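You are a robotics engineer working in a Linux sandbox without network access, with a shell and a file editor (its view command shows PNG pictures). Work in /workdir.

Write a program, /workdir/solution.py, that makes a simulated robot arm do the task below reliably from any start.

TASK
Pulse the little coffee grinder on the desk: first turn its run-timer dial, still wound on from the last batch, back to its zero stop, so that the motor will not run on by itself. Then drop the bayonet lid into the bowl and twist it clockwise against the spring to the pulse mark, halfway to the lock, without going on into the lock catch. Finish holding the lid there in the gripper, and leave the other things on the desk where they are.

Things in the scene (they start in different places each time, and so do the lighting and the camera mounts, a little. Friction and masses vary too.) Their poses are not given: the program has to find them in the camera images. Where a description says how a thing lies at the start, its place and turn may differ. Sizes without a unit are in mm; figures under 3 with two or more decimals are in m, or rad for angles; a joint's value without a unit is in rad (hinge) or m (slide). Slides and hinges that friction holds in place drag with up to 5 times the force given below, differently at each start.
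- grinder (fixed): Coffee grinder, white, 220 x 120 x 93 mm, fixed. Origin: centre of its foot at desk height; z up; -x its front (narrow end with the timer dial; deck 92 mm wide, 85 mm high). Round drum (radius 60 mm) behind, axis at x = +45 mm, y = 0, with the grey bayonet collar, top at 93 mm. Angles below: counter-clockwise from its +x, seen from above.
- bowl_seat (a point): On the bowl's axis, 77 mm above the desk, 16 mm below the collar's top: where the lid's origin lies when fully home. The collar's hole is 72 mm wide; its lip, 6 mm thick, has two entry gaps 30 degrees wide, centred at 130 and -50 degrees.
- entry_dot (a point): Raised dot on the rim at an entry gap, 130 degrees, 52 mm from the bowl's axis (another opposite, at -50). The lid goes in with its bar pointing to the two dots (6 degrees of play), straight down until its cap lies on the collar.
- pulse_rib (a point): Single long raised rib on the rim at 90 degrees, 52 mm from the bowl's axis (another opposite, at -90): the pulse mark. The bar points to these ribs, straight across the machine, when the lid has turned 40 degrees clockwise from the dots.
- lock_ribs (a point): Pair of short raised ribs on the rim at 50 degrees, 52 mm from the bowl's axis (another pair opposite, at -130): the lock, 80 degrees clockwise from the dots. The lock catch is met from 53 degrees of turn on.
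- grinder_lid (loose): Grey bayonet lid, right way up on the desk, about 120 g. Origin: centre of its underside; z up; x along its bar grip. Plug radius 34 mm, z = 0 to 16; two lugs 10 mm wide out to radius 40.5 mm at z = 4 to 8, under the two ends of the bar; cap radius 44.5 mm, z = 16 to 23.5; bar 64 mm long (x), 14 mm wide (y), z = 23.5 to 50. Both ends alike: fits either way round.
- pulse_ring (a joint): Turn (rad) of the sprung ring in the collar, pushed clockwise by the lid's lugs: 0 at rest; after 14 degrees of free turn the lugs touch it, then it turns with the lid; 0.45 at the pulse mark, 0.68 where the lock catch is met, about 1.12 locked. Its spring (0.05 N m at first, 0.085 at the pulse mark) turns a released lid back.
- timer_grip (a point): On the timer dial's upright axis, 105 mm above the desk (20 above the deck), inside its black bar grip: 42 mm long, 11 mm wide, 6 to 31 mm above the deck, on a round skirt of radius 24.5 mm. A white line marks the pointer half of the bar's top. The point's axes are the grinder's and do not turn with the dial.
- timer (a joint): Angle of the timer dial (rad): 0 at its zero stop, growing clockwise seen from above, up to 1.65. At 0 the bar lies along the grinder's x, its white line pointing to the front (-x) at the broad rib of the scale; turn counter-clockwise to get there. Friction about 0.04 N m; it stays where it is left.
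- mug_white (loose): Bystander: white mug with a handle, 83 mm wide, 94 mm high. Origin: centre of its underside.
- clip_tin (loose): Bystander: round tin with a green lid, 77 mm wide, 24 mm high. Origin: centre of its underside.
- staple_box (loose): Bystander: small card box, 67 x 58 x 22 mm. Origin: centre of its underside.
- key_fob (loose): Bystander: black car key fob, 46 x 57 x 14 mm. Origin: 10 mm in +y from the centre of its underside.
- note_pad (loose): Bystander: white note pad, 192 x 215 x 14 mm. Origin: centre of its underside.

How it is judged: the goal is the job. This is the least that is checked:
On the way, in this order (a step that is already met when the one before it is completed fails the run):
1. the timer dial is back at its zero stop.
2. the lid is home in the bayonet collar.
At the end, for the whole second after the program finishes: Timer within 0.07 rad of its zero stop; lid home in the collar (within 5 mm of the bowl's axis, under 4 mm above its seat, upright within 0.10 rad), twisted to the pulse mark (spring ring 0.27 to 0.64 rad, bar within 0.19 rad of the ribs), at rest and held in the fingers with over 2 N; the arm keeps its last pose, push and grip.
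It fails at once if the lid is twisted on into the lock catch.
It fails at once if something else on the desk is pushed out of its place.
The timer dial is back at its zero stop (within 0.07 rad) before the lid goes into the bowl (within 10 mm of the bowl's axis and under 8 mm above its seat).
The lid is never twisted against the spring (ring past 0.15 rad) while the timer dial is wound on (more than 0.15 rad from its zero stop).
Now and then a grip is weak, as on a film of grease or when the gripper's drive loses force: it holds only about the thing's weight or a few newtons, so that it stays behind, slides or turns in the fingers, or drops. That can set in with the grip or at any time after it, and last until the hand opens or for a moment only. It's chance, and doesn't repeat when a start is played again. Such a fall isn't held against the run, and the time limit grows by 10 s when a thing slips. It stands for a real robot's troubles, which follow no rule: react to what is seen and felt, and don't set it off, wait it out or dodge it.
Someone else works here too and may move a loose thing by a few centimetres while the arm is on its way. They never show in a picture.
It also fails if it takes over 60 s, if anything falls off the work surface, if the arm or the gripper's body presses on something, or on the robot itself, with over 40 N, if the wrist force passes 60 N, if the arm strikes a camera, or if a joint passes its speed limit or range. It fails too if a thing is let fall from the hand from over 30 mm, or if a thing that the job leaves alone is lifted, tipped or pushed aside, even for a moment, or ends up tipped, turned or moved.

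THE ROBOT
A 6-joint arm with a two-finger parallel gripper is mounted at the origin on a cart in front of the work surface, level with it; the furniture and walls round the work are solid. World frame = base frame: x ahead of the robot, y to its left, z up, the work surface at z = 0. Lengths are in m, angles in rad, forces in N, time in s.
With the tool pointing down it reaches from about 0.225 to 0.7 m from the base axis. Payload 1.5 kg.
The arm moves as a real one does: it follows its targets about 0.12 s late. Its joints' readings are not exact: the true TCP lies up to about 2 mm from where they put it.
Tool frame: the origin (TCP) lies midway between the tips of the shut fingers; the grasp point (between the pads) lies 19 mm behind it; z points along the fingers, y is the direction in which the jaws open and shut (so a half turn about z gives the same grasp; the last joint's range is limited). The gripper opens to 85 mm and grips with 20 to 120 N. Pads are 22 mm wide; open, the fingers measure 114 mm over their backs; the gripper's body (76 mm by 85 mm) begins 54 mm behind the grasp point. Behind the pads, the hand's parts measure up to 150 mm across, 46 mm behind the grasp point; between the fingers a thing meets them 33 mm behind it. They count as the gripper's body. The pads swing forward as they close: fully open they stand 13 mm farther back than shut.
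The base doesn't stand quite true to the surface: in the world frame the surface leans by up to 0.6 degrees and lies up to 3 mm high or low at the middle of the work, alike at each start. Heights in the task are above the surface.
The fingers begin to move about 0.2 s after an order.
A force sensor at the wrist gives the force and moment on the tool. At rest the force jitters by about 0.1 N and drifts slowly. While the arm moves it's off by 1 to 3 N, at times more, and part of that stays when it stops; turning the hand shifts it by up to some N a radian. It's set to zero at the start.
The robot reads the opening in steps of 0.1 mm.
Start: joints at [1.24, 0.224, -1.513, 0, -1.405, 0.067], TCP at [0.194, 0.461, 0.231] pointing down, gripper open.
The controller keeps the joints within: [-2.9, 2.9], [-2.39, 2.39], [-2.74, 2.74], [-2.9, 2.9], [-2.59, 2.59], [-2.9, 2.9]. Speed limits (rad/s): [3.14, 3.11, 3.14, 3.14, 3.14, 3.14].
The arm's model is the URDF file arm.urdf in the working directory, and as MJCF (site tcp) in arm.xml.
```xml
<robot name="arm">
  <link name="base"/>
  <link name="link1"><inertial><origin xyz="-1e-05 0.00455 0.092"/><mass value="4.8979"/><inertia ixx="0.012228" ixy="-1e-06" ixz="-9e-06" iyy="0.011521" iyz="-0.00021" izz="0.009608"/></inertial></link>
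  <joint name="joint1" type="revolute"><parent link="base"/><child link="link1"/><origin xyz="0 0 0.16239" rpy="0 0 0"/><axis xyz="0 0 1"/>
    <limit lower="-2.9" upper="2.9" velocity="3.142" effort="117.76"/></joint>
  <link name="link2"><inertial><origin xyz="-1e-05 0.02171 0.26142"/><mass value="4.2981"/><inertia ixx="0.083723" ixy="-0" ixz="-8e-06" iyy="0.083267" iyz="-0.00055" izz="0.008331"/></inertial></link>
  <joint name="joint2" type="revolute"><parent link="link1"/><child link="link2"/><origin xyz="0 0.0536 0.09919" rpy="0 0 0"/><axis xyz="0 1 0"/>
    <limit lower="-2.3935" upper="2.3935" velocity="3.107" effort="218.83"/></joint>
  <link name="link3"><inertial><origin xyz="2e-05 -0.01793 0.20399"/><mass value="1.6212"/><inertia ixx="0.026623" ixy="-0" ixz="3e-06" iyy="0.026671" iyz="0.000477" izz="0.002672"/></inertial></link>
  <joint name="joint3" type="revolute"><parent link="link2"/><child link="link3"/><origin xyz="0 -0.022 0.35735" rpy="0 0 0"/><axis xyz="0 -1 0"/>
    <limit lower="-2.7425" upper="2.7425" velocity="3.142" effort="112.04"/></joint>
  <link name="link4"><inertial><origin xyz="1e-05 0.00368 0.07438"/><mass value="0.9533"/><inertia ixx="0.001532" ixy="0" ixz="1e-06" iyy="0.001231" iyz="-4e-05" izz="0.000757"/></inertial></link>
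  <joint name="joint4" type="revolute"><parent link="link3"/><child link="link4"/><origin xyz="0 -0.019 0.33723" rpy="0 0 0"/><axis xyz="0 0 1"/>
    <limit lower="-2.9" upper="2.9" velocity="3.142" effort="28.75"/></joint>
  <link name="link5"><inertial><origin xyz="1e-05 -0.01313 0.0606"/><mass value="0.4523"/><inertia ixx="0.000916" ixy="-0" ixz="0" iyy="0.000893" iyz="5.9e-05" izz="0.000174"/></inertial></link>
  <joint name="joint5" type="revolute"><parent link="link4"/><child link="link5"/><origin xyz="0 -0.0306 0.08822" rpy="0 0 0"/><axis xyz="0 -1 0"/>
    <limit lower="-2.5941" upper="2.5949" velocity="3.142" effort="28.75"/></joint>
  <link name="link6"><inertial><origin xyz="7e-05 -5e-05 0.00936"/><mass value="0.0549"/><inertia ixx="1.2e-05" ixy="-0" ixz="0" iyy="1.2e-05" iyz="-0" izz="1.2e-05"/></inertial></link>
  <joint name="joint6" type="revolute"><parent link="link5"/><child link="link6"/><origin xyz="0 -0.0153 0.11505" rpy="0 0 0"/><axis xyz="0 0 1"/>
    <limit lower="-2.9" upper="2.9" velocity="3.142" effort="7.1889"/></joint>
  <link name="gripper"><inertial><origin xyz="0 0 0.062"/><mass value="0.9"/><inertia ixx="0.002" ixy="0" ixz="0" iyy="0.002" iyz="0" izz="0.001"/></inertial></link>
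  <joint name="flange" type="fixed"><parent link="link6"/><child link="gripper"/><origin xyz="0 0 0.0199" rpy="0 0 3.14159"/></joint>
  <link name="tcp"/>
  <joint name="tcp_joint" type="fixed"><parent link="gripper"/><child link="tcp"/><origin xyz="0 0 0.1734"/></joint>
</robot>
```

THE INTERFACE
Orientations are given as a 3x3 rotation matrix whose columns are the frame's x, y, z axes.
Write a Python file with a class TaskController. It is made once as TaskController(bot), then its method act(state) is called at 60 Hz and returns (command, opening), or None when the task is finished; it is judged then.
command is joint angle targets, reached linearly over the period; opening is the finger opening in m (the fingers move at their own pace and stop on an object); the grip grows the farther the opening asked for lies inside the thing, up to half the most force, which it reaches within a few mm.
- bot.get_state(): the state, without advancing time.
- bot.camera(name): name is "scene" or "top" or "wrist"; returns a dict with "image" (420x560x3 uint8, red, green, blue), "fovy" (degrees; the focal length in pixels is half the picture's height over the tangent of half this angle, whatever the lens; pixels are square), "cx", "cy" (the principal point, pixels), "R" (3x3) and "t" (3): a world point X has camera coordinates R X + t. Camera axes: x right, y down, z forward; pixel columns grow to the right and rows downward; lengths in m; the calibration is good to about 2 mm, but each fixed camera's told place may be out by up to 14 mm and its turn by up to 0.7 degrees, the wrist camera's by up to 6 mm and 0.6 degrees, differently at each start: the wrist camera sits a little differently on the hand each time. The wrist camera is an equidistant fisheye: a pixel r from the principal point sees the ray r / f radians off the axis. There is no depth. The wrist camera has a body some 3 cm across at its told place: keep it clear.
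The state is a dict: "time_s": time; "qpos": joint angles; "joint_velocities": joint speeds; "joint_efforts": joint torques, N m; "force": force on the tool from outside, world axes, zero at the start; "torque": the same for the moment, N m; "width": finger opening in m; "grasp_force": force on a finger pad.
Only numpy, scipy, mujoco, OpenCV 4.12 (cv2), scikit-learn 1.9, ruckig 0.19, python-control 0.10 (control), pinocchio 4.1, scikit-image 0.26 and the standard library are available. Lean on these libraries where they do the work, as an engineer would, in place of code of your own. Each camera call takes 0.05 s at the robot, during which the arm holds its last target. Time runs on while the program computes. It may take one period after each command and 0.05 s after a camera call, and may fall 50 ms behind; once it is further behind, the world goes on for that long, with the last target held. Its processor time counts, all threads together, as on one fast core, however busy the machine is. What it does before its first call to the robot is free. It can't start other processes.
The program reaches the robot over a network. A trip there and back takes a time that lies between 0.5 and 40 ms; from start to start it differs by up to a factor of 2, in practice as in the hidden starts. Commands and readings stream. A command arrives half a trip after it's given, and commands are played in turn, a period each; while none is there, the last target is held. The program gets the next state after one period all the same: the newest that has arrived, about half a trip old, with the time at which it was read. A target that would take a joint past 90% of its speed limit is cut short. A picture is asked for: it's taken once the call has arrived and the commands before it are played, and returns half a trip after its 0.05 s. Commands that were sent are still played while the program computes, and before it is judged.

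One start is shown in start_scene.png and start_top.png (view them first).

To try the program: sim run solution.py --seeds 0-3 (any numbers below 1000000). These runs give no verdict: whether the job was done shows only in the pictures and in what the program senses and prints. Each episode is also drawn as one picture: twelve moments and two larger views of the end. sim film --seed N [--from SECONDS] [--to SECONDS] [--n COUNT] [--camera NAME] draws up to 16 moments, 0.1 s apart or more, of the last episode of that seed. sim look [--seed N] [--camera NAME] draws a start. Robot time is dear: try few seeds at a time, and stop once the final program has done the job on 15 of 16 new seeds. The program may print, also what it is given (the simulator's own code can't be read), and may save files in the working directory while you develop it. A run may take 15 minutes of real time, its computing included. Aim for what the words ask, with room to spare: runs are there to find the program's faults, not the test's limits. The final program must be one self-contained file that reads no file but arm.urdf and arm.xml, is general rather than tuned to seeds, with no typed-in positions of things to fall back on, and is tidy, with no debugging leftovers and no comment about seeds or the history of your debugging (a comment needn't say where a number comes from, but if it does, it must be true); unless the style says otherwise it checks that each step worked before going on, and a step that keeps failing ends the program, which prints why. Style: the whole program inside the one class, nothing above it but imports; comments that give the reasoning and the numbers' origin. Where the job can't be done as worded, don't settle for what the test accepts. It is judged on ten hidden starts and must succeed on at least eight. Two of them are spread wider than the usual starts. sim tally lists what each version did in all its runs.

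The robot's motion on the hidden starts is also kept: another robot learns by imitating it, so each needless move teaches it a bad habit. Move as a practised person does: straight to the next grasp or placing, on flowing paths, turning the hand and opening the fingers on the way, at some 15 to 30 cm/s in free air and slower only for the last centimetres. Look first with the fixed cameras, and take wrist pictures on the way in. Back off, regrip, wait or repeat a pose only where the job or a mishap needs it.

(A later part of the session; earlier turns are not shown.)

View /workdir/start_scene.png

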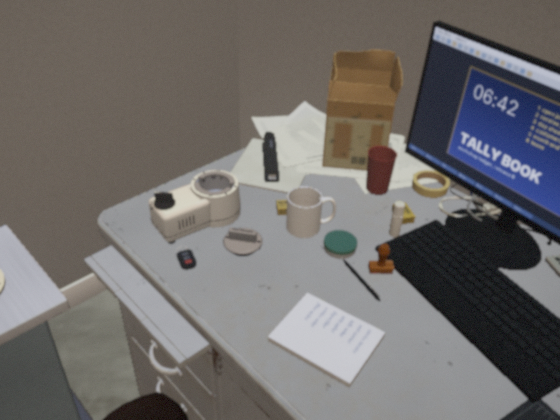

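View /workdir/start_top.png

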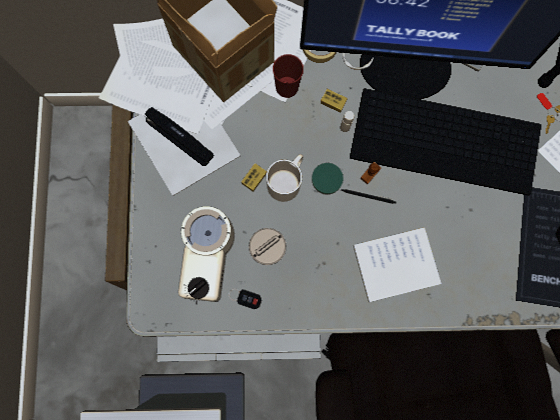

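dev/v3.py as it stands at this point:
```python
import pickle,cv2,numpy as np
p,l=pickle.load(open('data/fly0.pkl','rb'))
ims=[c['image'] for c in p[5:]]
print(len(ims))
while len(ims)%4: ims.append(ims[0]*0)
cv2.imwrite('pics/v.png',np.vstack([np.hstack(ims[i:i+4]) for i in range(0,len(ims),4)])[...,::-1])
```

```bash
cd /workdir; cat > solution.py <<'E'
from collections import deque
from types import SimpleNamespace

import cv2
import mujoco
import numpy as np
import ruckig
from scipy.spatial.transform import Rotation


class TaskController:
    """Zero the grinder's timer, then seat the bayonet lid and hold it at the pulse mark.

    The top camera finds the things to some 2 cm.  The lid has only 2 mm of play in the
    collar, so wrist pictures taken on the way feed a Kalman filter that fits edge models
    of the things and, from the hand's turning, calibrates the wrist camera's mount too.

    The job is a generator that yields once per control period.  A pose is x, y, z, roll,
    pitch, yaw.  The hand frame sits at the TCP with z up, x along the pads towards the
    camera and y across the jaws, so a held bar has the hand's own turn.  The grinder frame
    is the task's, shifted onto the bowl's axis.
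    """

    class Mishap(Exception):
        """A step went wrong and may be tried again."""

    class Failure(Exception):
        """The job cannot go on."""

    PERIOD = 1 / 60
    TRIES = 5

    # Sizes from the task's description.
    DECK, COLLAR, SEAT = 0.085, 0.093, 0.077
    DIAL_BAR = (0.021, 0.0055, 0.091, 0.116)    # half length, half width, bottom, top
    LID_BAR = (0.032, 0.007, 0.0235, 0.050)
    CAP_RADIUS = 0.0445
    ENTRY, PULSE = np.radians(-50), np.radians(-90)
    # Measured in wrist pictures.
    DIAL_X, COLLAR_RADIUS = -0.130, 0.0491

    # The fingertips stop 7 to 8 mm above skirt and cap, which covers the error in height
    # and leaves about 18 mm of each bar between the pads.
    DIAL_GRIP, LID_GRIP = 0.099, 0.0305
    OPENING = 0.038     # 12 mm each side of a bar, yet narrow beside the neighbours
    SQUEEZE = 0.006     # asked for inside a bar: enough for the full 60 N
    TRAVEL = 0.150      # fingertip height that clears the dial, the tallest thing near by
    FAST, NEAR, CREEP = 0.28, 0.12, 0.022

    # Layout of the filter's state.  The lid's pose is kept in the grinder's frame, as both
    # stand on the same desk, or in the hand's frame while it is held.
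    MOUNT, GRINDER, TIMER, LID = slice(0, 6), slice(6, 12), 12, slice(13, 19)

    def __init__(self, bot):
        cv2.setNumThreads(1)
        self.bot = bot
        self.model = mujoco.MjModel.from_xml_path("arm.xml")
        self.data = mujoco.MjData(self.model)
        self.planner = ruckig.Ruckig(1)
        self.edges = self.edge_models()
        self.x = np.zeros(19)
        self.cov = np.zeros((19, 19))
        self.reset(self.MOUNT, 0, [0.003] * 3 + [0.006] * 3)    # half the stated bounds
        self.held = False
        self.strokes = []
        self.wrenches = deque(maxlen=4)
        self.bias = np.zeros(6)
        self.job = self.run()

    def act(self, state):
        self.state = state
        self.hand = self.pose_of(self.forward(state["qpos"]))
        self.wrenches.append(np.r_[state["force"], state["torque"]])
        self.wrench = np.mean(list(self.wrenches)[-2:], axis=0) - self.bias
        try:
            next(self.job)
        except StopIteration:
            return None
        except self.Failure as why:
            print(f"Stopped at {state['time_s']:.1f} s: {why}")
            return None
        for stroke in self.strokes:
            stroke.time += self.PERIOD
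        self.strokes = [s for s in self.strokes if s.time < s.profile.duration]
        return self.inverse(self.command()), self.opening

    # ------------------------------------------------------------------ the job

    def run(self):
        self.joints = np.array(self.state["qpos"])
        self.goal = self.hand.copy()
        self.opening = self.OPENING
        self.mount = self.picture("wrist").view @ self.frame(self.hand)
        yield from self.retry(self.survey, "finding the grinder and the lid")
        yield from self.retry(self.zero_timer, "turning the timer to zero")
        yield from self.retry(self.pulse, "bringing the lid to the pulse mark")

    def retry(self, step, what):
        for attempt in range(self.TRIES):
            try:
                return (yield from step(attempt))
            except self.Mishap as why:
                print(f"{self.state['time_s']:.1f} s, {what}: {why}")
                self.halt()
        raise self.Failure(f"{what} failed {self.TRIES} times")

    def survey(self, attempt):
        """Find both things in the top camera, anywhere within the arm's reach."""
        picture = self.picture("top")
        if not self.find_grinder(picture):
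            raise self.Mishap("no grinder in the top picture")
        if not self.find_lid_from_above(picture):
            raise self.Mishap("no lid in the top picture")
        yield

    def zero_timer(self, attempt):
        if attempt == 0:
            yield from self.reach_dial()
        else:
            yield from self.release(self.DIAL_BAR)
            yield from self.look_at_grinder(required=True)
        self.move(self.dial_pose(self.DIAL_GRIP), self.NEAR)
        yield from self.settle(self.watch_for_knock)
        yield from self.grip(self.DIAL_BAR)

        # Aim 0.03 rad past zero: the pads give that much, and the dial surely meets its stop.
        start = self.goal[5]
        turn = self.x[self.TIMER] + self.wrap(self.dial_pose(0)[5] - start) + 0.03
        self.move(self.goal + [0, 0, 0, 0, 0, turn], self.NEAR, turn_rate=1.3)
        while self.strokes or self.goal[5] - self.hand[5] > 0.015:
            self.watch_grip(self.DIAL_BAR)
            self.comply()
            if self.wrench[5] < -0.45:      # over twice the stiffest dial's 0.2 N m
                self.halt(turn=True)
                break
            yield
        self.reset(self.TIMER, self.x[self.TIMER] - (self.hand[5] - start), 0.2)

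        yield from self.release(self.DIAL_BAR)
        self.move(np.r_[self.goal[:2], self.TRAVEL, self.goal[3:]], self.FAST)
        yield from self.wait(0.1)
        yield from self.look_at_grinder(required=True)
        if abs(self.x[self.TIMER]) > 0.04:      # 0.07 is allowed
            raise self.Mishap(f"the dial still reads {self.x[self.TIMER]:.2f} rad")

    def reach_dial(self):
        """Sweep in over the dial; pictures at different turns of the hand calibrate the camera."""
        hover = self.DIAL_BAR[3] + 0.045
        self.move(self.dial_pose(hover), self.FAST)
        for distance in (0.19, 0.09, 0.025):
            while self.remaining() > distance:
                yield
            yield from self.look_at_grinder(required=distance < 0.05)
            self.move(self.dial_pose(hover), self.FAST)

    def dial_pose(self, height):
        """Hand pose on the dial's axis with the pads along the bar."""
        timer = self.x[self.TIMER]
        pose = self.pose_of(self.frame(self.x[self.GRINDER])
                            @ self.frame([self.DIAL_X, 0, height, 0, 0, -timer]))
        return self.half_turn(pose, np.arctan2(pose[1], pose[0]) - timer / 2, sweep=timer)

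    def pulse(self, attempt):
        if attempt == 0:
            yield from self.reach_lid()
        elif self.held:
            yield from self.let_go()
        if attempt > 0:
            yield from self.recover_lid()
        yield from self.pick_lid()
        if not self.lid_is_home():
            yield from self.carry_lid()
            yield from self.seat_lid()
        yield from self.twist_lid()

    def reach_lid(self):
        """Arc over to the lid, looking at it late since someone may have moved it."""
        while self.command()[2] < self.DIAL_BAR[3] + 0.008:
            yield
        self.move(self.lid_pose(self.goal[2]), self.FAST)
        while self.remaining() > 0.05:
            yield
        if not (yield from self.look_at_lid()):
            raise self.Mishap("the lid is not where it was")
        self.move(self.lid_pose(self.goal[2]), self.FAST)

    def lid_pose(self, height=None):
        """Hand pose that grips the lid's bar, or that stands over it at a given height."""
        pose = self.pose_of(self.lid_frame() @ self.frame([0, 0, self.LID_GRIP, 0, 0, 0]))
        if height is not None:
            pose[2] = height
        # Of the two ways round, take the one that turns the hand least on its way to the bowl.
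        near = self.goal[5]
        if np.linalg.norm(pose[:2] - self.goal[:2]) > 0.08:
            near = (near + self.bowl_pose(0, self.ENTRY)[5]) / 2
        return self.half_turn(pose, near, sweep=self.PULSE - self.ENTRY)

    def pick_lid(self):
        """Come down on the bar, with a last look just before the fingers pass its top."""
        for _ in range(self.TRIES):
            while self.remaining() > 0.02:
                yield
            target = self.lid_pose()
            hover = min(self.goal[2], target[2] + 0.035)
            self.move(self.lid_pose(hover), self.FAST)
            while self.hand[2] > hover + 0.035:
                self.watch_for_knock()
                yield
            if not (yield from self.look_at_lid()):
                raise self.Mishap("lost sight of the lid")
            shift = self.lid_pose() - target
            if np.linalg.norm(shift[:2]) < 0.006 and abs(shift[5]) < 0.15:
                break
            self.move(self.lid_pose(max(hover, self.command()[2])), self.NEAR)
            yield from self.settle(self.watch_for_knock)
        else:
            raise self.Mishap("the lid does not lie still")
        self.move(self.lid_pose(), self.NEAR)
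        yield from self.settle(self.watch_for_knock)
        self.source = self.goal.copy()
        # The jaws centre and square the bar; how it sits along the pads is left to the camera.
        in_hand = self.pose_of(np.linalg.inv(self.frame(self.goal)) @ self.lid_frame())
        self.reset(self.LID, [in_hand[0], 0, in_hand[2], 0, 0, 0],
                   [0.003, 0.0003, 0.002, 0.005, 0.01, 0.005])
        self.held = True
        yield from self.grip(self.LID_BAR)

    def bowl_pose(self, height, angle):
        """Hand pose that puts the lid on the bowl's axis, its underside at the given height."""
        lid = self.x[self.LID] if self.held else [0, 0, -self.LID_GRIP, 0, 0, 0]
        pose = self.pose_of(self.frame(self.x[self.GRINDER]) @ self.frame([0, 0, height, 0, 0, angle]))
        near = self.goal[5] if self.held else self.x[self.GRINDER][5] + self.ENTRY
        pose = self.half_turn(pose, near, sweep=self.PULSE - angle)
        target = self.pose_of(self.frame(pose) @ np.linalg.inv(self.frame(lid)))
        target[5] = pose[5] + self.wrap(target[5] - pose[5])
        return target

    def carry_lid(self):
        """Lift, swing over and line up with the entry gaps in one arc."""
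        start = self.lid_in_grinder()[:2]
        dial = np.array([self.DIAL_X, 0])
        passing = np.linalg.norm(np.linspace(start, [0, 0], 20) - dial, axis=1).min()
        height = (self.DIAL_BAR[3] if passing < 0.085 else self.COLLAR) + 0.018
        top = self.bowl_pose(height, self.ENTRY)[2]
        self.move(np.r_[self.goal[:2], max(top, self.goal[2]), self.goal[3:]], self.FAST)
        while self.command()[2] < top - 0.025:
            self.watch_grip(self.LID_BAR)
            yield
        self.move(self.bowl_pose(height, self.ENTRY), self.FAST)
        for distance in (0.07, 0.012):
            while self.remaining() > distance:
                self.watch_grip(self.LID_BAR, in_transit=True)
                yield
            yield from self.look_at_held_lid()
            self.move(self.bowl_pose(height, self.ENTRY), self.NEAR)

    def seat_lid(self):
        """Lower the lid through the gaps until its cap is felt on the collar."""
        nudge = np.zeros(6)
        for _ in range(self.TRIES):
            self.move(self.bowl_pose(self.COLLAR + 0.004, self.ENTRY) + nudge, self.NEAR)
            while self.strokes:
                self.watch_grip(self.LID_BAR, in_transit=True)
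                yield
            # Aim 8 mm deep, in case the lid slides up in the fingers before it is felt.
            self.move(self.bowl_pose(self.SEAT - 0.008, self.ENTRY) + nudge, self.CREEP)
            yield from self.wait(0.1)
            self.tare()
            while self.strokes and self.wrench[2] < 5:
                self.watch_grip(self.LID_BAR, in_transit=True)
                self.comply()
                yield
            contact = self.wrench.copy()
            self.halt(back=True)
            yield from self.look_at_held_lid()
            if self.lid_is_home():
                return
            # The moment tells on which side the plug landed on the lip: step away from it.
            away = np.array([contact[4], -contact[3]])
            nudge[:2] += 0.0012 * away / max(np.linalg.norm(away), 0.05)
            print(f"{self.state['time_s']:.1f} s, the lid caught on the lip")
        raise self.Mishap("the lid does not go into the collar")

    def twist_lid(self):
        self.watch_grip(self.LID_BAR)
        angle = self.lid_in_grinder()[5]
        turn = self.wrap(2 * (self.PULSE - angle)) / 2
        pivot = self.frame(self.x[self.LID])
        target = self.pose_of(self.frame(self.goal) @ pivot @ self.frame([0, 0, 0, 0, 0, turn])
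                              @ np.linalg.inv(pivot))
        target[5] = self.goal[5] + turn
        self.move(target, self.NEAR, turn_rate=0.9)
        while self.strokes or abs(self.goal[5] - self.hand[5]) > 0.01:
            self.watch_grip(self.LID_BAR)
            self.comply()
            if self.wrench[5] > 0.6:        # the spring alone gives 0.085 N m
                self.halt(turn=True)
                raise self.Mishap("the lid jams in the collar")
            yield
        yield from self.look_at_held_lid()
        self.watch_grip(self.LID_BAR)
        error = self.wrap(2 * (self.lid_in_grinder()[5] - self.PULSE)) / 2
        if not self.lid_is_home() or abs(error) > 0.08:     # 0.19 rad is allowed
            raise self.Mishap("the lid is not at the pulse mark")
        print(f"Done at {self.state['time_s']:.1f} s: timer {self.x[self.TIMER]:+.3f} rad, "
              f"bar {error:+.3f} rad from the ribs, "
              f"lid {1000 * (self.lid_in_grinder()[2] - self.SEAT):+.1f} mm from its seat, "
              f"spring {self.wrench[5]:.2f} N m, grip {self.state['grasp_force']:.0f} N")

    def let_go(self):
        """Open the hand for a fresh grip, having first set down a lid that is still in it."""
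        if self.state["width"] > 2 * self.LID_BAR[1] - 0.002:
            lid = self.lid_in_grinder()
            if self.lid_is_home():
                # Go back with the spring to where the lugs leave the ring, 14 degrees on.
                back = self.wrap(2 * (self.ENTRY - np.radians(12) - lid[5])) / 2
                self.move(self.goal + [0, 0, 0, 0, 0, max(back, 0)], self.NEAR, turn_rate=0.9)
                yield from self.settle(self.comply)
            else:
                if np.linalg.norm(self.goal[:2] - self.source[:2]) > 0.01:
                    clear = self.DIAL_BAR[3] + 0.015 + self.LID_GRIP
                    self.move(np.r_[self.goal[:2], clear, self.goal[3:]], self.FAST)
                    yield from self.settle()
                    self.move(np.r_[self.source[:2], clear, self.source[3:]], self.FAST)
                    while self.remaining() > 0.015:
                        yield
                # The lid may hang lower in the fingers than it was gripped.
                self.move(np.r_[self.source[:2], min(self.goal[2], self.source[2] + 0.02),
                                self.source[3:]], self.NEAR)
                yield from self.settle()
                self.tare()
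                self.move(self.source, self.CREEP)
                while self.strokes and self.wrench[2] < 5:
                    yield
                self.halt(back=True)
        self.reset(self.LID, self.lid_in_grinder(), 0.05)
        self.held = False
        yield from self.release(self.LID_BAR)

    def recover_lid(self):
        """Find the lid again: from where the hand is, from higher up, then with the top camera."""
        yield from self.wait(0.25)
        found = yield from self.look_at_lid(anywhere=True)
        if not found:
            self.move(np.r_[self.goal[:2], self.TRAVEL + 0.07, 0, 0, self.goal[5]], self.FAST)
            yield from self.settle()
            found = ((yield from self.look_at_lid(anywhere=True))
                     or self.find_lid_from_above(self.picture("top")))
        if not found:
            raise self.Mishap("no upright lid in sight")
        target = self.lid_pose()
        if np.linalg.norm(target[:2] - self.goal[:2]) > 0.008 or abs(target[5] - self.goal[5]) > 0.5:
            clear = max(self.goal[2], target[2] + 0.035)
            if np.linalg.norm(target[:2] - self.goal[:2]) > 0.03:
                clear = max(clear, self.TRAVEL)
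            self.move(np.r_[self.goal[:2], clear, self.goal[3:]], self.FAST)
            while self.hand[2] < clear - 0.012:
                yield
        self.move(self.lid_pose(self.goal[2]), self.FAST)

    def lid_frame(self):
        carrier = self.hand if self.held else self.x[self.GRINDER]
        return self.frame(carrier) @ self.frame(self.x[self.LID])

    def lid_in_grinder(self):
        return self.pose_of(np.linalg.inv(self.frame(self.x[self.GRINDER])) @ self.lid_frame())

    def lid_is_home(self):
        """A lid whose lugs or plug rest on the lip stands 12 mm or more too high."""
        lid = self.lid_in_grinder()
        return (np.linalg.norm(lid[:2]) < 0.005 and abs(lid[2] - self.SEAT) < 0.003
                and np.linalg.norm(lid[3:5]) < 0.07)

    # ------------------------------------------------------------------ touch

    def grip(self, bar):
        self.tare()
        self.opening = 2 * bar[1] - self.SQUEEZE
        deadline = self.state["time_s"] + 1.0
        while self.state["grasp_force"] < 25 or self.state["width"] > 2 * bar[1] + 0.0015:
            if self.state["time_s"] > deadline:
                raise self.Mishap(f"no firm grip ({1000 * self.state['width']:.1f} mm, "
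                                  f"{self.state['grasp_force']:.0f} N)")
            self.comply()
            yield
        self.weak_ticks = 0

    def release(self, bar):
        self.opening = self.OPENING
        deadline = self.state["time_s"] + 1.5
        while self.state["width"] < 2 * bar[1] + 0.008:
            if self.state["time_s"] > deadline:
                raise self.Failure("the fingers do not open")
            yield

    def watch_grip(self, bar, in_transit=False):
        """The jaws close when a bar slides out, and are prised apart when it turns in them.

        On the way over the grinder, the bowl is the nearest place to rest a weakly held lid.
        """
        gap = self.state["width"] - 2 * bar[1]
        if gap < -0.003:
            raise self.Mishap("the bar slid out of the fingers")
        weak = gap > 0.002 or self.state["grasp_force"] < 10
        self.weak_ticks = self.weak_ticks + 1 if weak else 0
        if self.weak_ticks > 4 and not in_transit:
            raise self.Mishap("the grip has gone weak")

    def watch_for_knock(self):
        if np.linalg.norm(self.wrench[:3]) > 15:    # well over the sensor's error in motion
            self.halt(back=True)
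            self.move(self.goal + [0, 0, 0.03, 0, 0, 0], self.NEAR)
            self.strokes[-1].keep = True
            raise self.Mishap("the fingers touched something")

    def tare(self):
        self.bias = np.mean(self.wrenches, axis=0)
        self.wrench = np.zeros(6)

    def comply(self):
        """Give way sideways, so that a small error in an axis does not load the wrist."""
        force = self.wrench[:2]
        size = np.linalg.norm(force)
        if size > 3:        # below that it may be the sensor's own error
            self.goal[:2] += force / size * min(0.0003 * (size - 3), 0.01) * self.PERIOD

    # ------------------------------------------------------------------ motion

    def move(self, target, speed, turn_rate=1.8):
        """Add a straight, jerk-limited stroke.  Strokes overlap, which rounds the corners."""
        step = target - self.goal
        length, angle = np.linalg.norm(step[:3]) + 1e-5, np.abs(step[3:]).max() + 1e-5
        limits = ruckig.InputParameter(1)
        limits.target_position = [1.0]
        limits.max_velocity = [min(speed / length, turn_rate / angle)]
        limits.max_acceleration = [min(0.9 / length, 6 / angle)]
        limits.max_jerk = [8 * limits.max_acceleration[0]]
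        profile = ruckig.Trajectory(1)
        self.planner.calculate(limits, profile)
        self.strokes.append(SimpleNamespace(step=step, profile=profile, time=0.0, keep=False))
        self.goal = np.array(target)

    def command(self):
        return self.goal - sum(s.step * (1 - s.profile.at_time(s.time)[0][0]) for s in self.strokes)

    def halt(self, back=False, turn=False):
        """Stop here.  At a contact, also take back the lead that the target has over the arm."""
        if any(s.keep for s in self.strokes):
            return
        self.goal = self.command()
        self.strokes = []
        if back:
            self.goal[2] = self.hand[2]
        if turn:
            self.goal[5] = self.hand[5]

    def remaining(self):
        return np.linalg.norm(self.goal[:2] - self.hand[:2])

    def settle(self, watch=lambda: None):
        """Finish the strokes.  The fingers' 0.2 s delay covers the rest of the arm's lag."""
        while self.strokes:
            watch()
            yield

    def wait(self, seconds):
        for _ in range(round(seconds / self.PERIOD)):
            yield

    def half_turn(self, pose, near, sweep):
        """The way round for a grip that is nearest a yaw and leaves the last joint room to sweep."""
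        bearing = np.arctan2(pose[1], pose[0])
        turns = [k for k in range(-3, 4)
                 if max(abs(pose[5] + k * np.pi + s - bearing) for s in (0, sweep)) < 2.7]
        k = min(turns, key=lambda k: abs(pose[5] + k * np.pi - near))
        return np.r_[pose[:3], pose[3:5] * (-1.0) ** k, pose[5] + k * np.pi]

    def forward(self, joints):
        self.data.qpos[:] = joints
        mujoco.mj_kinematics(self.model, self.data)
        hand = np.eye(4)
        hand[:3, :3] = self.data.site("tcp").xmat.reshape(3, 3) * [1, -1, -1]
        hand[:3, 3] = self.data.site("tcp").xpos
        return hand

    def inverse(self, pose):
        """Damped Newton steps from the last command, kept well inside the joints' speed limits."""
        target, joints, jac = self.frame(pose), self.joints.copy(), np.zeros((6, 6))
        for _ in range(2):
            hand = self.forward(joints)
            mujoco.mj_comPos(self.model, self.data)
            mujoco.mj_jacSite(self.model, self.data, jac[:3], jac[3:], self.model.site("tcp").id)
            error = np.r_[target[:3, 3] - hand[:3, 3],
                          Rotation.from_matrix(target[:3, :3] @ hand[:3, :3].T).as_rotvec()]
            joints += np.linalg.solve(jac.T @ jac + 1e-5 * np.eye(6), jac.T @ error)
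        step = joints - self.joints
        step /= max(1, np.abs(step).max() / (2.6 * self.PERIOD))
        self.joints = np.clip(self.joints + step, *(0.98 * self.model.jnt_range.T))
        return self.joints

    @staticmethod
    def frame(pose):
        pose = np.asarray(pose, float)
        matrix = np.zeros(pose.shape[:-1] + (4, 4))
        matrix[..., :3, :3] = Rotation.from_euler("xyz", pose[..., 3:]).as_matrix()
        matrix[..., :3, 3] = pose[..., :3]
        matrix[..., 3, 3] = 1
        return matrix

    @staticmethod
    def pose_of(matrix):
        return np.r_[matrix[:3, 3], Rotation.from_matrix(matrix[:3, :3]).as_euler("xyz")]

    @staticmethod
    def wrap(angle):
        return (angle + np.pi) % (2 * np.pi) - np.pi

    # ------------------------------------------------------------------ finding things

    def look_at_grinder(self, required):
        """Update the grinder's pose and the timer's angle from a wrist picture."""
        for _ in range(3 if required else 1):
            picture = self.picture("wrist")
            guess = self.align_grinder(picture)
            guess, _ = self.best(picture, ["dial"], self.vary(
                guess, {self.TIMER: np.arange(-0.3, 1.8, 0.04) - guess[self.TIMER]}))
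            self.cov[self.TIMER, self.TIMER] += 0.1 ** 2
            yield
            if (yield from self.fit(picture, ["grinder", "dial"], guess, needed=["dial"])):
                return
            yield from self.wait(0.15 if required else 0)
        if required:
            raise self.Mishap("the dial is not seen clearly")

    def align_grinder(self, picture):
        """Slide the grinder's model over the picture, as far as it is still unsure."""
        gx, gy = self.GRINDER.start, self.GRINDER.start + 1
        guess = self.x
        if self.cov[gx, gx] > 0.01 ** 2:
            grid = np.arange(-0.044, 0.045, 0.004)
            guess, _ = self.best(picture, ["grinder", "dial"], self.vary(guess, {gx: grid, gy: grid}), 3)
        grid = np.arange(-0.006, 0.007, 0.002)
        return self.best(picture, ["grinder", "dial"], self.vary(guess, {gx: grid, gy: grid}), 2)[0]

    def look_at_lid(self, anywhere=False):
        """Find the loose lid afresh in a wrist picture; after a mishap it may lie on the grinder."""
        picture = self.picture("wrist")
        last = self.lid_in_grinder()
        if anywhere:
            supports, reach = [0, self.SEAT, self.COLLAR - 0.003], 0.16
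        else:
            supports, reach = [last[2]], 0.08
        found = []
        for height in supports:
            tilts = np.array([0, -0.12, 0.12, -0.24, 0.24]) if height > 0.03 else np.zeros(1)
            found.append(self.search_lid(picture, self.lid_frame()[:2, 3], reach, height, tilts, 2))
            yield
        guess, score = max(found, key=lambda f: f[1])
        if score < 0.4:
            return False
        before = self.x.copy(), self.cov.copy()
        free = 1.0 if guess[self.LID][2] > 0.03 else 0.02       # on the desk it lies flat
        self.reset(self.LID, guess[self.LID], [0.01, 0.01, 0.01 * free, 0.15 * free, 0.15 * free, 0.2])
        if (yield from self.fit(picture, ["lid"], self.x, needed=["lid"])):
            return True
        self.x, self.cov = before
        return False

    def look_at_held_lid(self):
        """See how the lid sits in the fingers, and the collar beyond it in the same picture."""
        picture = self.picture("wrist")
        lx, lz, pitch = self.LID.start, self.LID.start + 2, self.LID.start + 4
        self.cov[[lx, lz, pitch], [lx, lz, pitch]] += np.square([0.002, 0.003, 0.01])
        guess, _ = self.best(picture, ["lid"], self.vary(
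            self.x, {lx: np.arange(-0.006, 0.007, 0.001), lz: np.arange(-0.016, 0.009, 0.002)}))
        yield
        if not (yield from self.fit(picture, ["grinder", "lid"], guess, needed=["lid"])):
            raise self.Mishap("the lid is not seen square in the fingers")

    def find_grinder(self, picture):
        """Try the collar on each likely circle, with the dial at every bearing round it."""
        gx, gy, yaw = self.GRINDER.start, self.GRINDER.start + 1, self.GRINDER.start + 5
        found = []
        for centre in self.circles(picture, [0.45, 0], [0.35, 0.7], self.COLLAR, self.COLLAR_RADIUS, 6):
            guess = self.x.copy()
            guess[self.GRINDER] = [*centre, 0, 0, 0, 0]
            found.append(self.best(picture, ["grinder", "dial"], self.vary(
                guess, {yaw: np.radians(np.arange(-180, 180, 2))}), 2))
        guess, _ = max(found, key=lambda f: f[1])
        grid = np.arange(-0.003, 0.0031, 0.0015)
        guess, score = self.best(picture, ["grinder", "dial"], self.vary(
            guess, {gx: grid, gy: grid, yaw: np.radians(np.arange(-2, 2.1, 0.7))}), 2)
        guess, _ = self.best(picture, ["dial"], self.vary(guess, {self.TIMER: np.arange(0, 1.7, 0.04)}))
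        # The camera's place is good to some 2 cm; the desk to 3 mm and 0.6 degrees.
        self.reset(self.GRINDER, guess[self.GRINDER], [0.02, 0.02, 0.0025, 0.007, 0.007, 0.04])
        self.reset(self.TIMER, guess[self.TIMER], 0.2)
        return score > 0.5

    def find_lid_from_above(self, picture):
        guess, score = self.search_lid(picture, [0.45, 0], [0.35, 0.7], 0, np.zeros(1), 8)
        if score > 0.3:
            self.reset(self.LID, guess[self.LID], 0.02)
        return score > 0.3

    def search_lid(self, picture, centre, reach, height, tilts, count):
        """Mug and tin are round too: the dark marks of the bar tell which circle is the lid."""
        lx = self.LID.start
        to_grinder = np.linalg.inv(self.frame(self.x[self.GRINDER]))
        level = (self.frame(self.x[self.GRINDER]) @ [*self.x[self.LID][:2], height + 0.02, 1])[2]
        grid = np.array([0, -0.0015, 0.0015])
        found = []
        for circle in self.circles(picture, centre, reach, level, self.CAP_RADIUS, count):
            guess = self.x.copy()
            guess[self.LID] = [*(to_grinder @ [*circle, level, 1])[:2], height, 0, 0, 0]
            found.append(self.best(picture, ["marks"], self.vary(guess, {
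                lx: grid, lx + 1: grid, lx + 3: tilts, lx + 5: np.radians(np.arange(0, 180, 3))})))
        return max(found, key=lambda f: f[1])

    def circles(self, picture, centre, reach, level, radius, count):
        """The likeliest centres of a level circle, from edge directions in a plan view.

        Directions are used, not brightness, as the lid can be the desk's own shade.
        """
        cell = 0.002
        half = np.broadcast_to(reach, 2) + radius
        xs, ys = (c + np.arange(-h, h, cell) for c, h in zip(centre, half))
        points = np.stack(np.broadcast_arrays(xs[:, None], ys, level), axis=-1)
        view = self.frame(self.x[self.MOUNT]) @ picture.view if picture.wrist else picture.view
        pixels = self.project(picture, view, points.reshape(-1, 3)).reshape(len(xs), len(ys), 2)
        plan = self.sample(picture.shade, pixels)
        gx, gy = cv2.Scharr(plan, -1, 0, 1, scale=1 / 32), cv2.Scharr(plan, -1, 1, 0, scale=1 / 32)
        energy = gx * gx + gy * gy + 0.02 ** 2
        n = int(radius / cell) + 3
        kx, ky = np.mgrid[-n:n + 1, -n:n + 1]
        ring = np.exp(-0.5 * (np.hypot(kx, ky) - radius / cell) ** 2)
        twice = 2 * np.arctan2(ky, kx)
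        votes = (cv2.filter2D((gx * gx - gy * gy) / energy, -1, ring * np.cos(twice))
                 + cv2.filter2D(2 * gx * gy / energy, -1, ring * np.sin(twice)))
        rows, cols = np.nonzero(votes == cv2.dilate(votes, np.ones((15, 15))))
        order = np.argsort(-votes[rows, cols])[:count]
        return np.c_[xs[rows[order]], ys[cols[order]]]

    # ------------------------------------------------------------------ models and filter

    def edge_models(self):
        """Each thing's crisp edges, in mm; sizes the task does not give were measured in pictures.

        A row holds a point, the level normal from the dark side to the bright one, the height
        of the wall's foot (the outline where the wall faces the camera), and how far to
        either side the shade is probed.
        """
        def ring(centre, radius, z, foot, degrees, probe=3.0):
            c, s = np.cos(np.radians(degrees)), np.sin(np.radians(degrees))
            return [(centre[0] + radius * a, centre[1] + radius * b, z, a, b, foot, probe, 3)
                    for a, b in zip(c, s)]

        def stripe(x0, x1, half, z, count, dark):
            sign, probes = (1, (half, 2.5)) if dark else (-1, (2.5, half))
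            sides = [(x, s * half, z, 0, s * sign, z, *probes)
                     for x in np.linspace(x0, x1, count + 2)[1:-1] for s in (1, -1)]
            ends = [(x, y, z, s * sign, 0, z, *probes)
                    for x, s in ((x0, -1), (x1, 1)) for y in (-half / 3, half / 3)]
            return sides + ends

        grinder = ring((0, 0), 1000 * self.COLLAR_RADIUS, 93, 93,
                       np.r_[np.arange(-28, 110, 5), np.arange(152, 290, 5)])    # not the gaps
        for dot in (self.ENTRY, self.ENTRY + np.pi):
            grinder += ring((52 * np.cos(dot), 52 * np.sin(dot)), 1.8, 93.3, 93.3,
                            np.arange(0, 360, 60), probe=1.8)
        dial = ring((0, 0), 24, 89, 85.5, np.arange(0, 360, 10)) + stripe(-20, -3, 1.3, 116.3, 7, False)
        marks = (stripe(-25, 25, 1.3, 50, 9, True) + stripe(34.2, 40.3, 2.8, 24, 2, True)
                 + stripe(-40.3, -34.2, 2.8, 24, 2, True))
        lid = marks + ring((0, 0), 44.5, 20, 16, np.arange(0, 360, 7.5), probe=0.7)
        scale = np.array([1, 1, 1, 1000, 1000, 1, 1, 1]) / 1000
        return {name: np.array(rows) * scale
                for name, rows in dict(grinder=grinder, dial=dial, marks=marks, lid=lid).items()}

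    def picture(self, name):
        shot = self.bot.camera(name)
        view = np.eye(4)
        view[:3, :3], view[:3, 3] = shot["R"], shot["t"]
        grey = cv2.cvtColor(shot["image"].astype(np.float32), cv2.COLOR_RGB2GRAY)
        if name == "wrist":
            grey = cv2.GaussianBlur(grey, (0, 0), 0.6)
        return SimpleNamespace(
            wrist=name == "wrist", view=view, grey=grey, shade=np.log(grey + 10),
            centre=np.array([shot["cx"], shot["cy"]]), width=self.state["width"],
            focal=grey.shape[0] / 2 / np.tan(np.radians(shot["fovy"]) / 2))

    def view_of(self, picture, thing, states):
        """Transforms from a thing's frame to the camera's, for one state or a stack of them."""
        on_lid = thing in ("lid", "marks")
        if on_lid and self.held:
            view = self.mount
        else:
            view = picture.view @ self.frame(states[..., self.GRINDER])
        if on_lid:
            view = view @ self.frame(states[..., self.LID])
        if thing == "dial":
            turn = np.multiply.outer(states[..., self.TIMER], [0, 0, 0, 0, 0, -1])
            view = view @ self.frame(turn + [self.DIAL_X, 0, 0, 0, 0, 0])
        return self.frame(states[..., self.MOUNT]) @ view if picture.wrist else view

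    @staticmethod
    def transform(matrix, points):
        return points @ np.swapaxes(matrix[..., :3, :3], -1, -2) + matrix[..., None, :3, 3]

    def project(self, picture, view, points):
        p = self.transform(view, points)
        if picture.wrist:
            off_axis = np.sqrt(p[..., 0] ** 2 + p[..., 1] ** 2) + 1e-9
            scale = np.arctan2(off_axis, p[..., 2]) / off_axis
        else:
            scale = 1 / p[..., 2]
        return picture.centre + picture.focal * scale[..., None] * p[..., :2]

    @staticmethod
    def sample(image, pixels, method=cv2.INTER_LINEAR):
        return cv2.remap(image, pixels.astype(np.float32), None, method, borderMode=cv2.BORDER_REPLICATE)

    @staticmethod
    def vary(state, offsets):
        """A stack of states: every combination of the offsets, given by place in the state."""
        grid = np.stack(np.meshgrid(*offsets.values(), indexing="ij"), axis=-1).reshape(-1, len(offsets))
        states = np.tile(state, (len(grid), 1))
        states[:, list(offsets)] += grid
        return states

    def best(self, picture, things, states, thin=1):
        """The state whose edges best have dark on one side and bright on the other, and its score."""
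        score = 0
        for thing in things:
            rows = self.edges[thing][::thin]
            normals = np.c_[rows[:, 3:5], np.zeros(len(rows))]
            view = self.view_of(picture, thing, states)
            dark, bright = (self.sample(picture.shade, self.project(picture, view, rows[:, :3] + side))
                            for side in (-normals * rows[:, 6:7], normals * rows[:, 7:8]))
            score = score + np.tanh((bright - dark) / 0.25).mean(axis=1) / len(things)
        return states[np.argmax(score)], score.max()

    def visible_edges(self, picture, thing, state):
        """A thing's edge points and normals that no bar, finger or held lid hides."""
        def crossing(to_camera, level):
            """Where the lines of sight cross a level plane of another frame."""
            to_frame = np.linalg.inv(to_camera)
            ends, eye = self.transform(to_frame @ view, points), to_frame[:3, 3]
            return (ends + (eye - ends) * (level - ends[:, 2:]) / (eye[2] - ends[:, 2:]))[:, :2].T

        rows, view = self.edges[thing], self.view_of(picture, thing, state)
        points, normals = rows[:, :3].copy(), np.c_[rows[:, 3:5], np.zeros(len(rows))]
        facing = np.sum(normals * (np.linalg.inv(view)[:3, 3] - points), axis=1) > 0
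        points[facing, 2] = rows[facing, 5]

        pixels = self.project(picture, view, points)
        seen = np.all((pixels > 8) & (pixels < np.array(picture.grey.shape[::-1]) - 8), axis=1)
        # In the plane of the fingertips the view is free ahead of the pads and between them.
        x, y = crossing(self.frame(state[self.MOUNT]) @ self.mount, 0)
        seen &= (x > 0.014) | ((np.abs(y) < picture.width / 2 - 0.003) & (x > -0.04))
        if thing != "grinder":
            length, half, bottom, top = self.DIAL_BAR if thing == "dial" else self.LID_BAR
            for level in np.linspace(bottom + 0.002, top, 4):
                x, y = crossing(view, level)
                seen &= (points[:, 2] > top - 0.001) | (np.abs(x) > length + 0.001) | (np.abs(y) > half + 0.002)
        elif self.held:
            seen &= np.hypot(*crossing(self.view_of(picture, "lid", state), 0.018)) > self.CAP_RADIUS + 0.003
        return points[seen], normals[seen]

    def measure(self, picture, thing, state, reach):
        """Pixel distances from the model's edges to the picture's, and their Jacobian."""
        points, normals = self.visible_edges(picture, thing, state)
        if len(points) == 0:
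            return np.zeros(0), np.zeros((0, len(state))), 0
        delta = 1e-5
        views = self.view_of(picture, thing, state + np.r_[np.zeros((1, len(state))), delta * np.eye(len(state))])
        pixels = self.project(picture, views, points)
        along = self.project(picture, views[0], points + delta * np.cross([0, 0, 1], normals)) - pixels[0]
        across = np.c_[-along[:, 1], along[:, 0]] / np.linalg.norm(along, axis=1)[:, None]
        jacobian = np.sum((pixels[1:] - pixels[0]) * across, axis=2).T / delta

        steps = np.arange(-reach - 0.5, reach + 0.6, 0.5)
        profile = self.sample(picture.grey, pixels[0][:, None] + steps[:, None] * across[:, None], cv2.INTER_CUBIC)
        rise = profile[:, 2:] - profile[:, :-2]
        peak = rise.argmax(axis=1)
        inner = peak.clip(1, rise.shape[1] - 2)
        before, at, after = (rise[np.arange(len(rise)), inner + k] for k in (-1, 0, 1))
        offset = steps[inner + 1] + 0.25 * (before - after) / (before - 2 * at + after - 1e-6)
        clear = (peak == inner) & (at > 4)      # grey levels per pixel, above the noise
        return offset[clear], jacobian[clear], len(points)

    def fit(self, picture, things, guess, needed):
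        """Iterated Kalman update from a wrist picture, kept only if the needed things match."""
        prior = self.cov.copy()
        place = np.arange(3) + self.GRINDER.start
        prior[place, place] += 0.0005 ** 2      # the joints' error changes from pose to pose
        information = np.linalg.inv(prior)
        state = guess.copy()
        for reach in (5, 3, 2):
            results = [self.measure(picture, thing, state, reach) for thing in things]
            offsets, jacobian = (np.concatenate([r[k] for r in results]) for k in (0, 1))
            step = np.zeros_like(state)
            for _ in range(4):
                # Half a pixel of noise, with Cauchy weights against stray edges.
                weights = 1 / (0.5 ** 2 * (1 + ((offsets - jacobian @ step) / (0.25 * reach)) ** 2))
                total = information + jacobian.T @ (weights[:, None] * jacobian)
                step = np.linalg.solve(total, jacobian.T @ (weights * offsets) + information @ (self.x - state))
            state += step
            yield
        for thing, (offsets, jacobian, count) in zip(things, results):
            matched = np.sum(np.abs(offsets - jacobian @ step) < 1)
            if thing in needed and matched < max(15, 0.45 * count):
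                return False
        self.x, self.cov = state, np.linalg.inv(total)
        return True

    def reset(self, part, mean, sigma):
        """Give a part of the state a new value, unrelated to the rest."""
        index = np.arange(len(self.x))[part]
        self.x[index] = mean
        self.cov[index, :] = self.cov[:, index] = 0
        self.cov[index, index] = np.square(sigma)
E
cat > dev/toptest.py <<'E'
import sys,pickle,glob,time,cv2,numpy as np
sys.path.insert(0,'.'); from solution import TaskController as T
d=pickle.load(open(sorted(glob.glob('data/cap*'))[0],'rb'))
class B:
    def camera(s,n): return s.c
b=B(); ims=[]
for f in sorted(glob.glob('data/looks/top_*'),key=lambda f:int(f.split('_')[-1][:-4])):
    b.c=dict(d['top'],image=cv2.imread(f)[...,::-1].copy()); t=T(b); t.state=d['state']
    log=[]; ob=t.best
    def best(p,th,*a):
        r=ob(p,th,*a); log.append((th[0],round(float(r[1]),2))); return r
    t.best=best
    t0=time.process_time(); p=t.picture('top'); a=t.find_grinder(p); t1=time.process_time(); c=t.find_lid_from_above(p); t2=time.process_time()
    print(f[-7:],a,c,t.x[[6,7,11,12]].round(2),[s for k,s in log if k=='grinder'],[s for k,s in log if k=='marks'],round(t1-t0,2),round(t2-t1,2))
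    im=cv2.resize(b.c['image'][110:350,100:400],None,fx=1.1,fy=1.1,interpolation=cv2.INTER_CUBIC)
    for th in('grinder','dial','marks'):
        for u in t.project(p,t.view_of(p,th,t.x),t.edges[th][:,:3]): im[tuple(np.clip(((u-[100,110]+.5)*1.1).astype(int)[::-1],0,[263,329]))]=(255,0,0)
    ims.append(im)
ims=ims[-24:]
cv2.imwrite('pics/v.png',np.vstack([np.hstack(ims[i:i+6]) for i in range(0,24,6)])[...,::-1])
E
python dev/toptest.py
```

View /workdir/pics/v.png

```text
p_4.png True True [ 0.54 -0.07 -0.22  1.24] [0.47, 0.32, 0.13, 0.23, 0.21, 0.25, 0.74] [0.21, 0.94, 0.19, 0.24, 0.29, 0.33, 0.07, 0.08] 0.29 0.2
p_5.png False True [ 0.25 -0.44 -3.02  0.  ] [0.24, 0.28, 0.05, 0.09, 0.29, 0.07, 0.37] [0.29, 0.9, 0.19, 0.28, 0.27, 0.21, 0.14, 0.13] 0.16 0.19
p_6.png False True [ 0.55 -0.07 -0.11  1.08] [0.31, 0.29, 0.25, 0.07, 0.25, 0.17, 0.49] [0.32, 0.93, 0.25, 0.29, 0.2, 0.18, 0.13, 0.02] 0.16 0.19
p_7.png True True [ 0.48 -0.21 -0.16  1.04] [0.76, 0.27, 0.12, 0.05, 0.08, 0.15, 0.78] [0.24, 0.89, 0.2, 0.26, 0.26, 0.36, 0.14, 0.19] 0.15 0.19
p_8.png False True [ 0.67 -0.3   2.3   1.44] [0.33, 0.13, -0.03, 0.35, 0.14, 0.31, 0.41] [0.92, 0.21, 0.23, 0.25, 0.28, 0.29, 0.02, 0.19] 0.16 0.18
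p_9.png False True [ 0.24 -0.42  1.81  0.04] [0.35, 0.26, 0.23, 0.35, 0.21, 0.08, 0.38] [0.24, 0.97, 0.27, 0.23, 0.25, 0.32, 0.19, 0.17] 0.14 0.21
_10.png True True [ 0.52 -0.05 -0.14  1.6 ] [0.39, 0.26, 0.21, 0.19, -0.01, -0.02, 0.5] [0.91, 0.29, 0.16, 0.27, 0.28, 0.18, 0.09, 0.19] 0.14 0.18
_11.png True True [ 0.47 -0.27 -0.22  1.08] [0.83, 0.3, 0.12, 0.05, 0.24, 0.31, 0.84] [0.96, 0.25, 0.21, 0.2, 0.24, 0.37, 0.32, 0.26] 0.14 0.19
_12.png False True [ 0.78 -0.36  3.12  0.88] [0.31, 0.11, 0.33, 0.22, 0.01, 0.2, 0.41] [0.89, 0.3, 0.34, 0.3, 0.31, 0.22, 0.2, 0.33] 0.14 0.18
_13.png True True [ 0.54 -0.1   0.06  1.16] [0.67, 0.16, 0.24, 0.19, 0.32, 0.15, 0.78] [0.87, 0.23, 0.21, 0.2, 0.23, 0.12, 0.02, 0.12] 0.14 0.18
_14.png True True [ 0.6  -0.27  0.21  1.44] [0.57, 0.35, 0.22, 0.16, 0.06, 0.21, 0.81] [0.96, 0.26, 0.16, 0.3, 0.25, 0.39, 0.24, 0.37] 0.15 0.18
_15.png True True [ 0.56 -0.13 -0.32  1.56] [0.58, 0.35, 0.29, 0.05, 0.23, 0.38, 0.7] [0.34, 0.51, 0.21, 0.27, 0.26, 0.32, 0.12, 0.02] 0.14 0.19
_16.png False True [ 0.25 -0.43 -0.55  0.  ] [0.31, 0.27, 0.11, 0.36, 0.28, 0.13, 0.38] [0.29, 0.97, 0.24, 0.35, 0.21, 0.14, 0.25, 0.19] 0.16 0.19
_17.png True True [ 0.57 -0.15 -0.07  0.8 ] [0.78, 0.26, 0.26, 0.16, 0.03, 0.11, 0.78] [0.9, 0.22, 0.21, 0.27, 0.23, 0.29, 0.22, 0.09] 0.16 0.19
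_18.png False True [ 0.61 -0.31  1.46  0.  ] [0.29, 0.18, 0.33, 0.28, 0.19, 0.14, 0.36] [0.94, 0.33, 0.2, 0.27, 0.23, 0.2, 0.19, 0.12] 0.16 0.19
_19.png True True [ 0.53 -0.32 -0.27  1.68] [0.33, 0.27, 0.06, 0.18, 0.2, 0.21, 0.51] [0.92, 0.28, 0.24, 0.27, 0.33, 0.21, 0.2, 0.13] 0.14 0.2
_20.png True True [ 0.47 -0.27  0.04  1.24] [0.56, 0.21, 0.15, 0.07, 0.15, 0.16, 0.79] [0.96, 0.23, 0.23, 0.14, 0.31, 0.2, 0.33, 0.19] 0.14 0.19
_21.png False True [ 0.51 -0.03 -0.11  1.2 ] [0.31, 0.21, 0.23, 0.26, 0.14, 0.11, 0.49] [0.93, 0.25, 0.22, 0.3, 0.19, 0.1, 0.3, 0.02] 0.16 0.19
_22.png False True [ 0.63 -0.4   1.05  0.  ] [0.28, 0.26, 0.32, 0.03, 0.07, 0.35, 0.37] [0.85, 0.22, 0.25, 0.2, 0.15, 0.28, 0.02, 0.33] 0.14 0.19
_23.png True True [ 0.55 -0.05 -0.18  1.28] [0.52, 0.14, 0.24, 0.32, 0.05, 0.09, 0.67] [0.99, 0.32, 0.25, 0.19, 0.3, 0.29, 0.15, 0.18] 0.14 0.19
_24.png True True [ 0.47 -0.26  0.    1.4 ] [0.62, 0.28, 0.2, 0.07, 0.28, 0.15, 0.63] [0.24, 0.82, 0.29, 0.45, 0.32, 0.28, 0.02, 0.19] 0.14 0.19
_25.png True True [ 0.54 -0.19  0.    1.08] [0.36, 0.24, 0.04, 0.19, 0.21, 0.09, 0.68] [0.95, 0.23, 0.31, 0.22, 0.18, 0.14, 0.18, 0.02] 0.14 0.21
_26.png True True [ 0.54 -0.25  0.17  1.12] [0.34, 0.08, 0.3, 0.14, 0.33, 0.08, 0.63] [0.91, 0.23, 0.36, 0.3, 0.2, 0.23, 0.16, 0.33] 0.17 0.19
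_27.png True True [ 0.52 -0.29 -0.14  1.68] [0.32, 0.26, 0.06, -0.02, 0.28, 0.24, 0.55] [0.95, 0.24, 0.29, 0.32, 0.18, 0.18, 0.14, 0.02] 0.16 0.19
```

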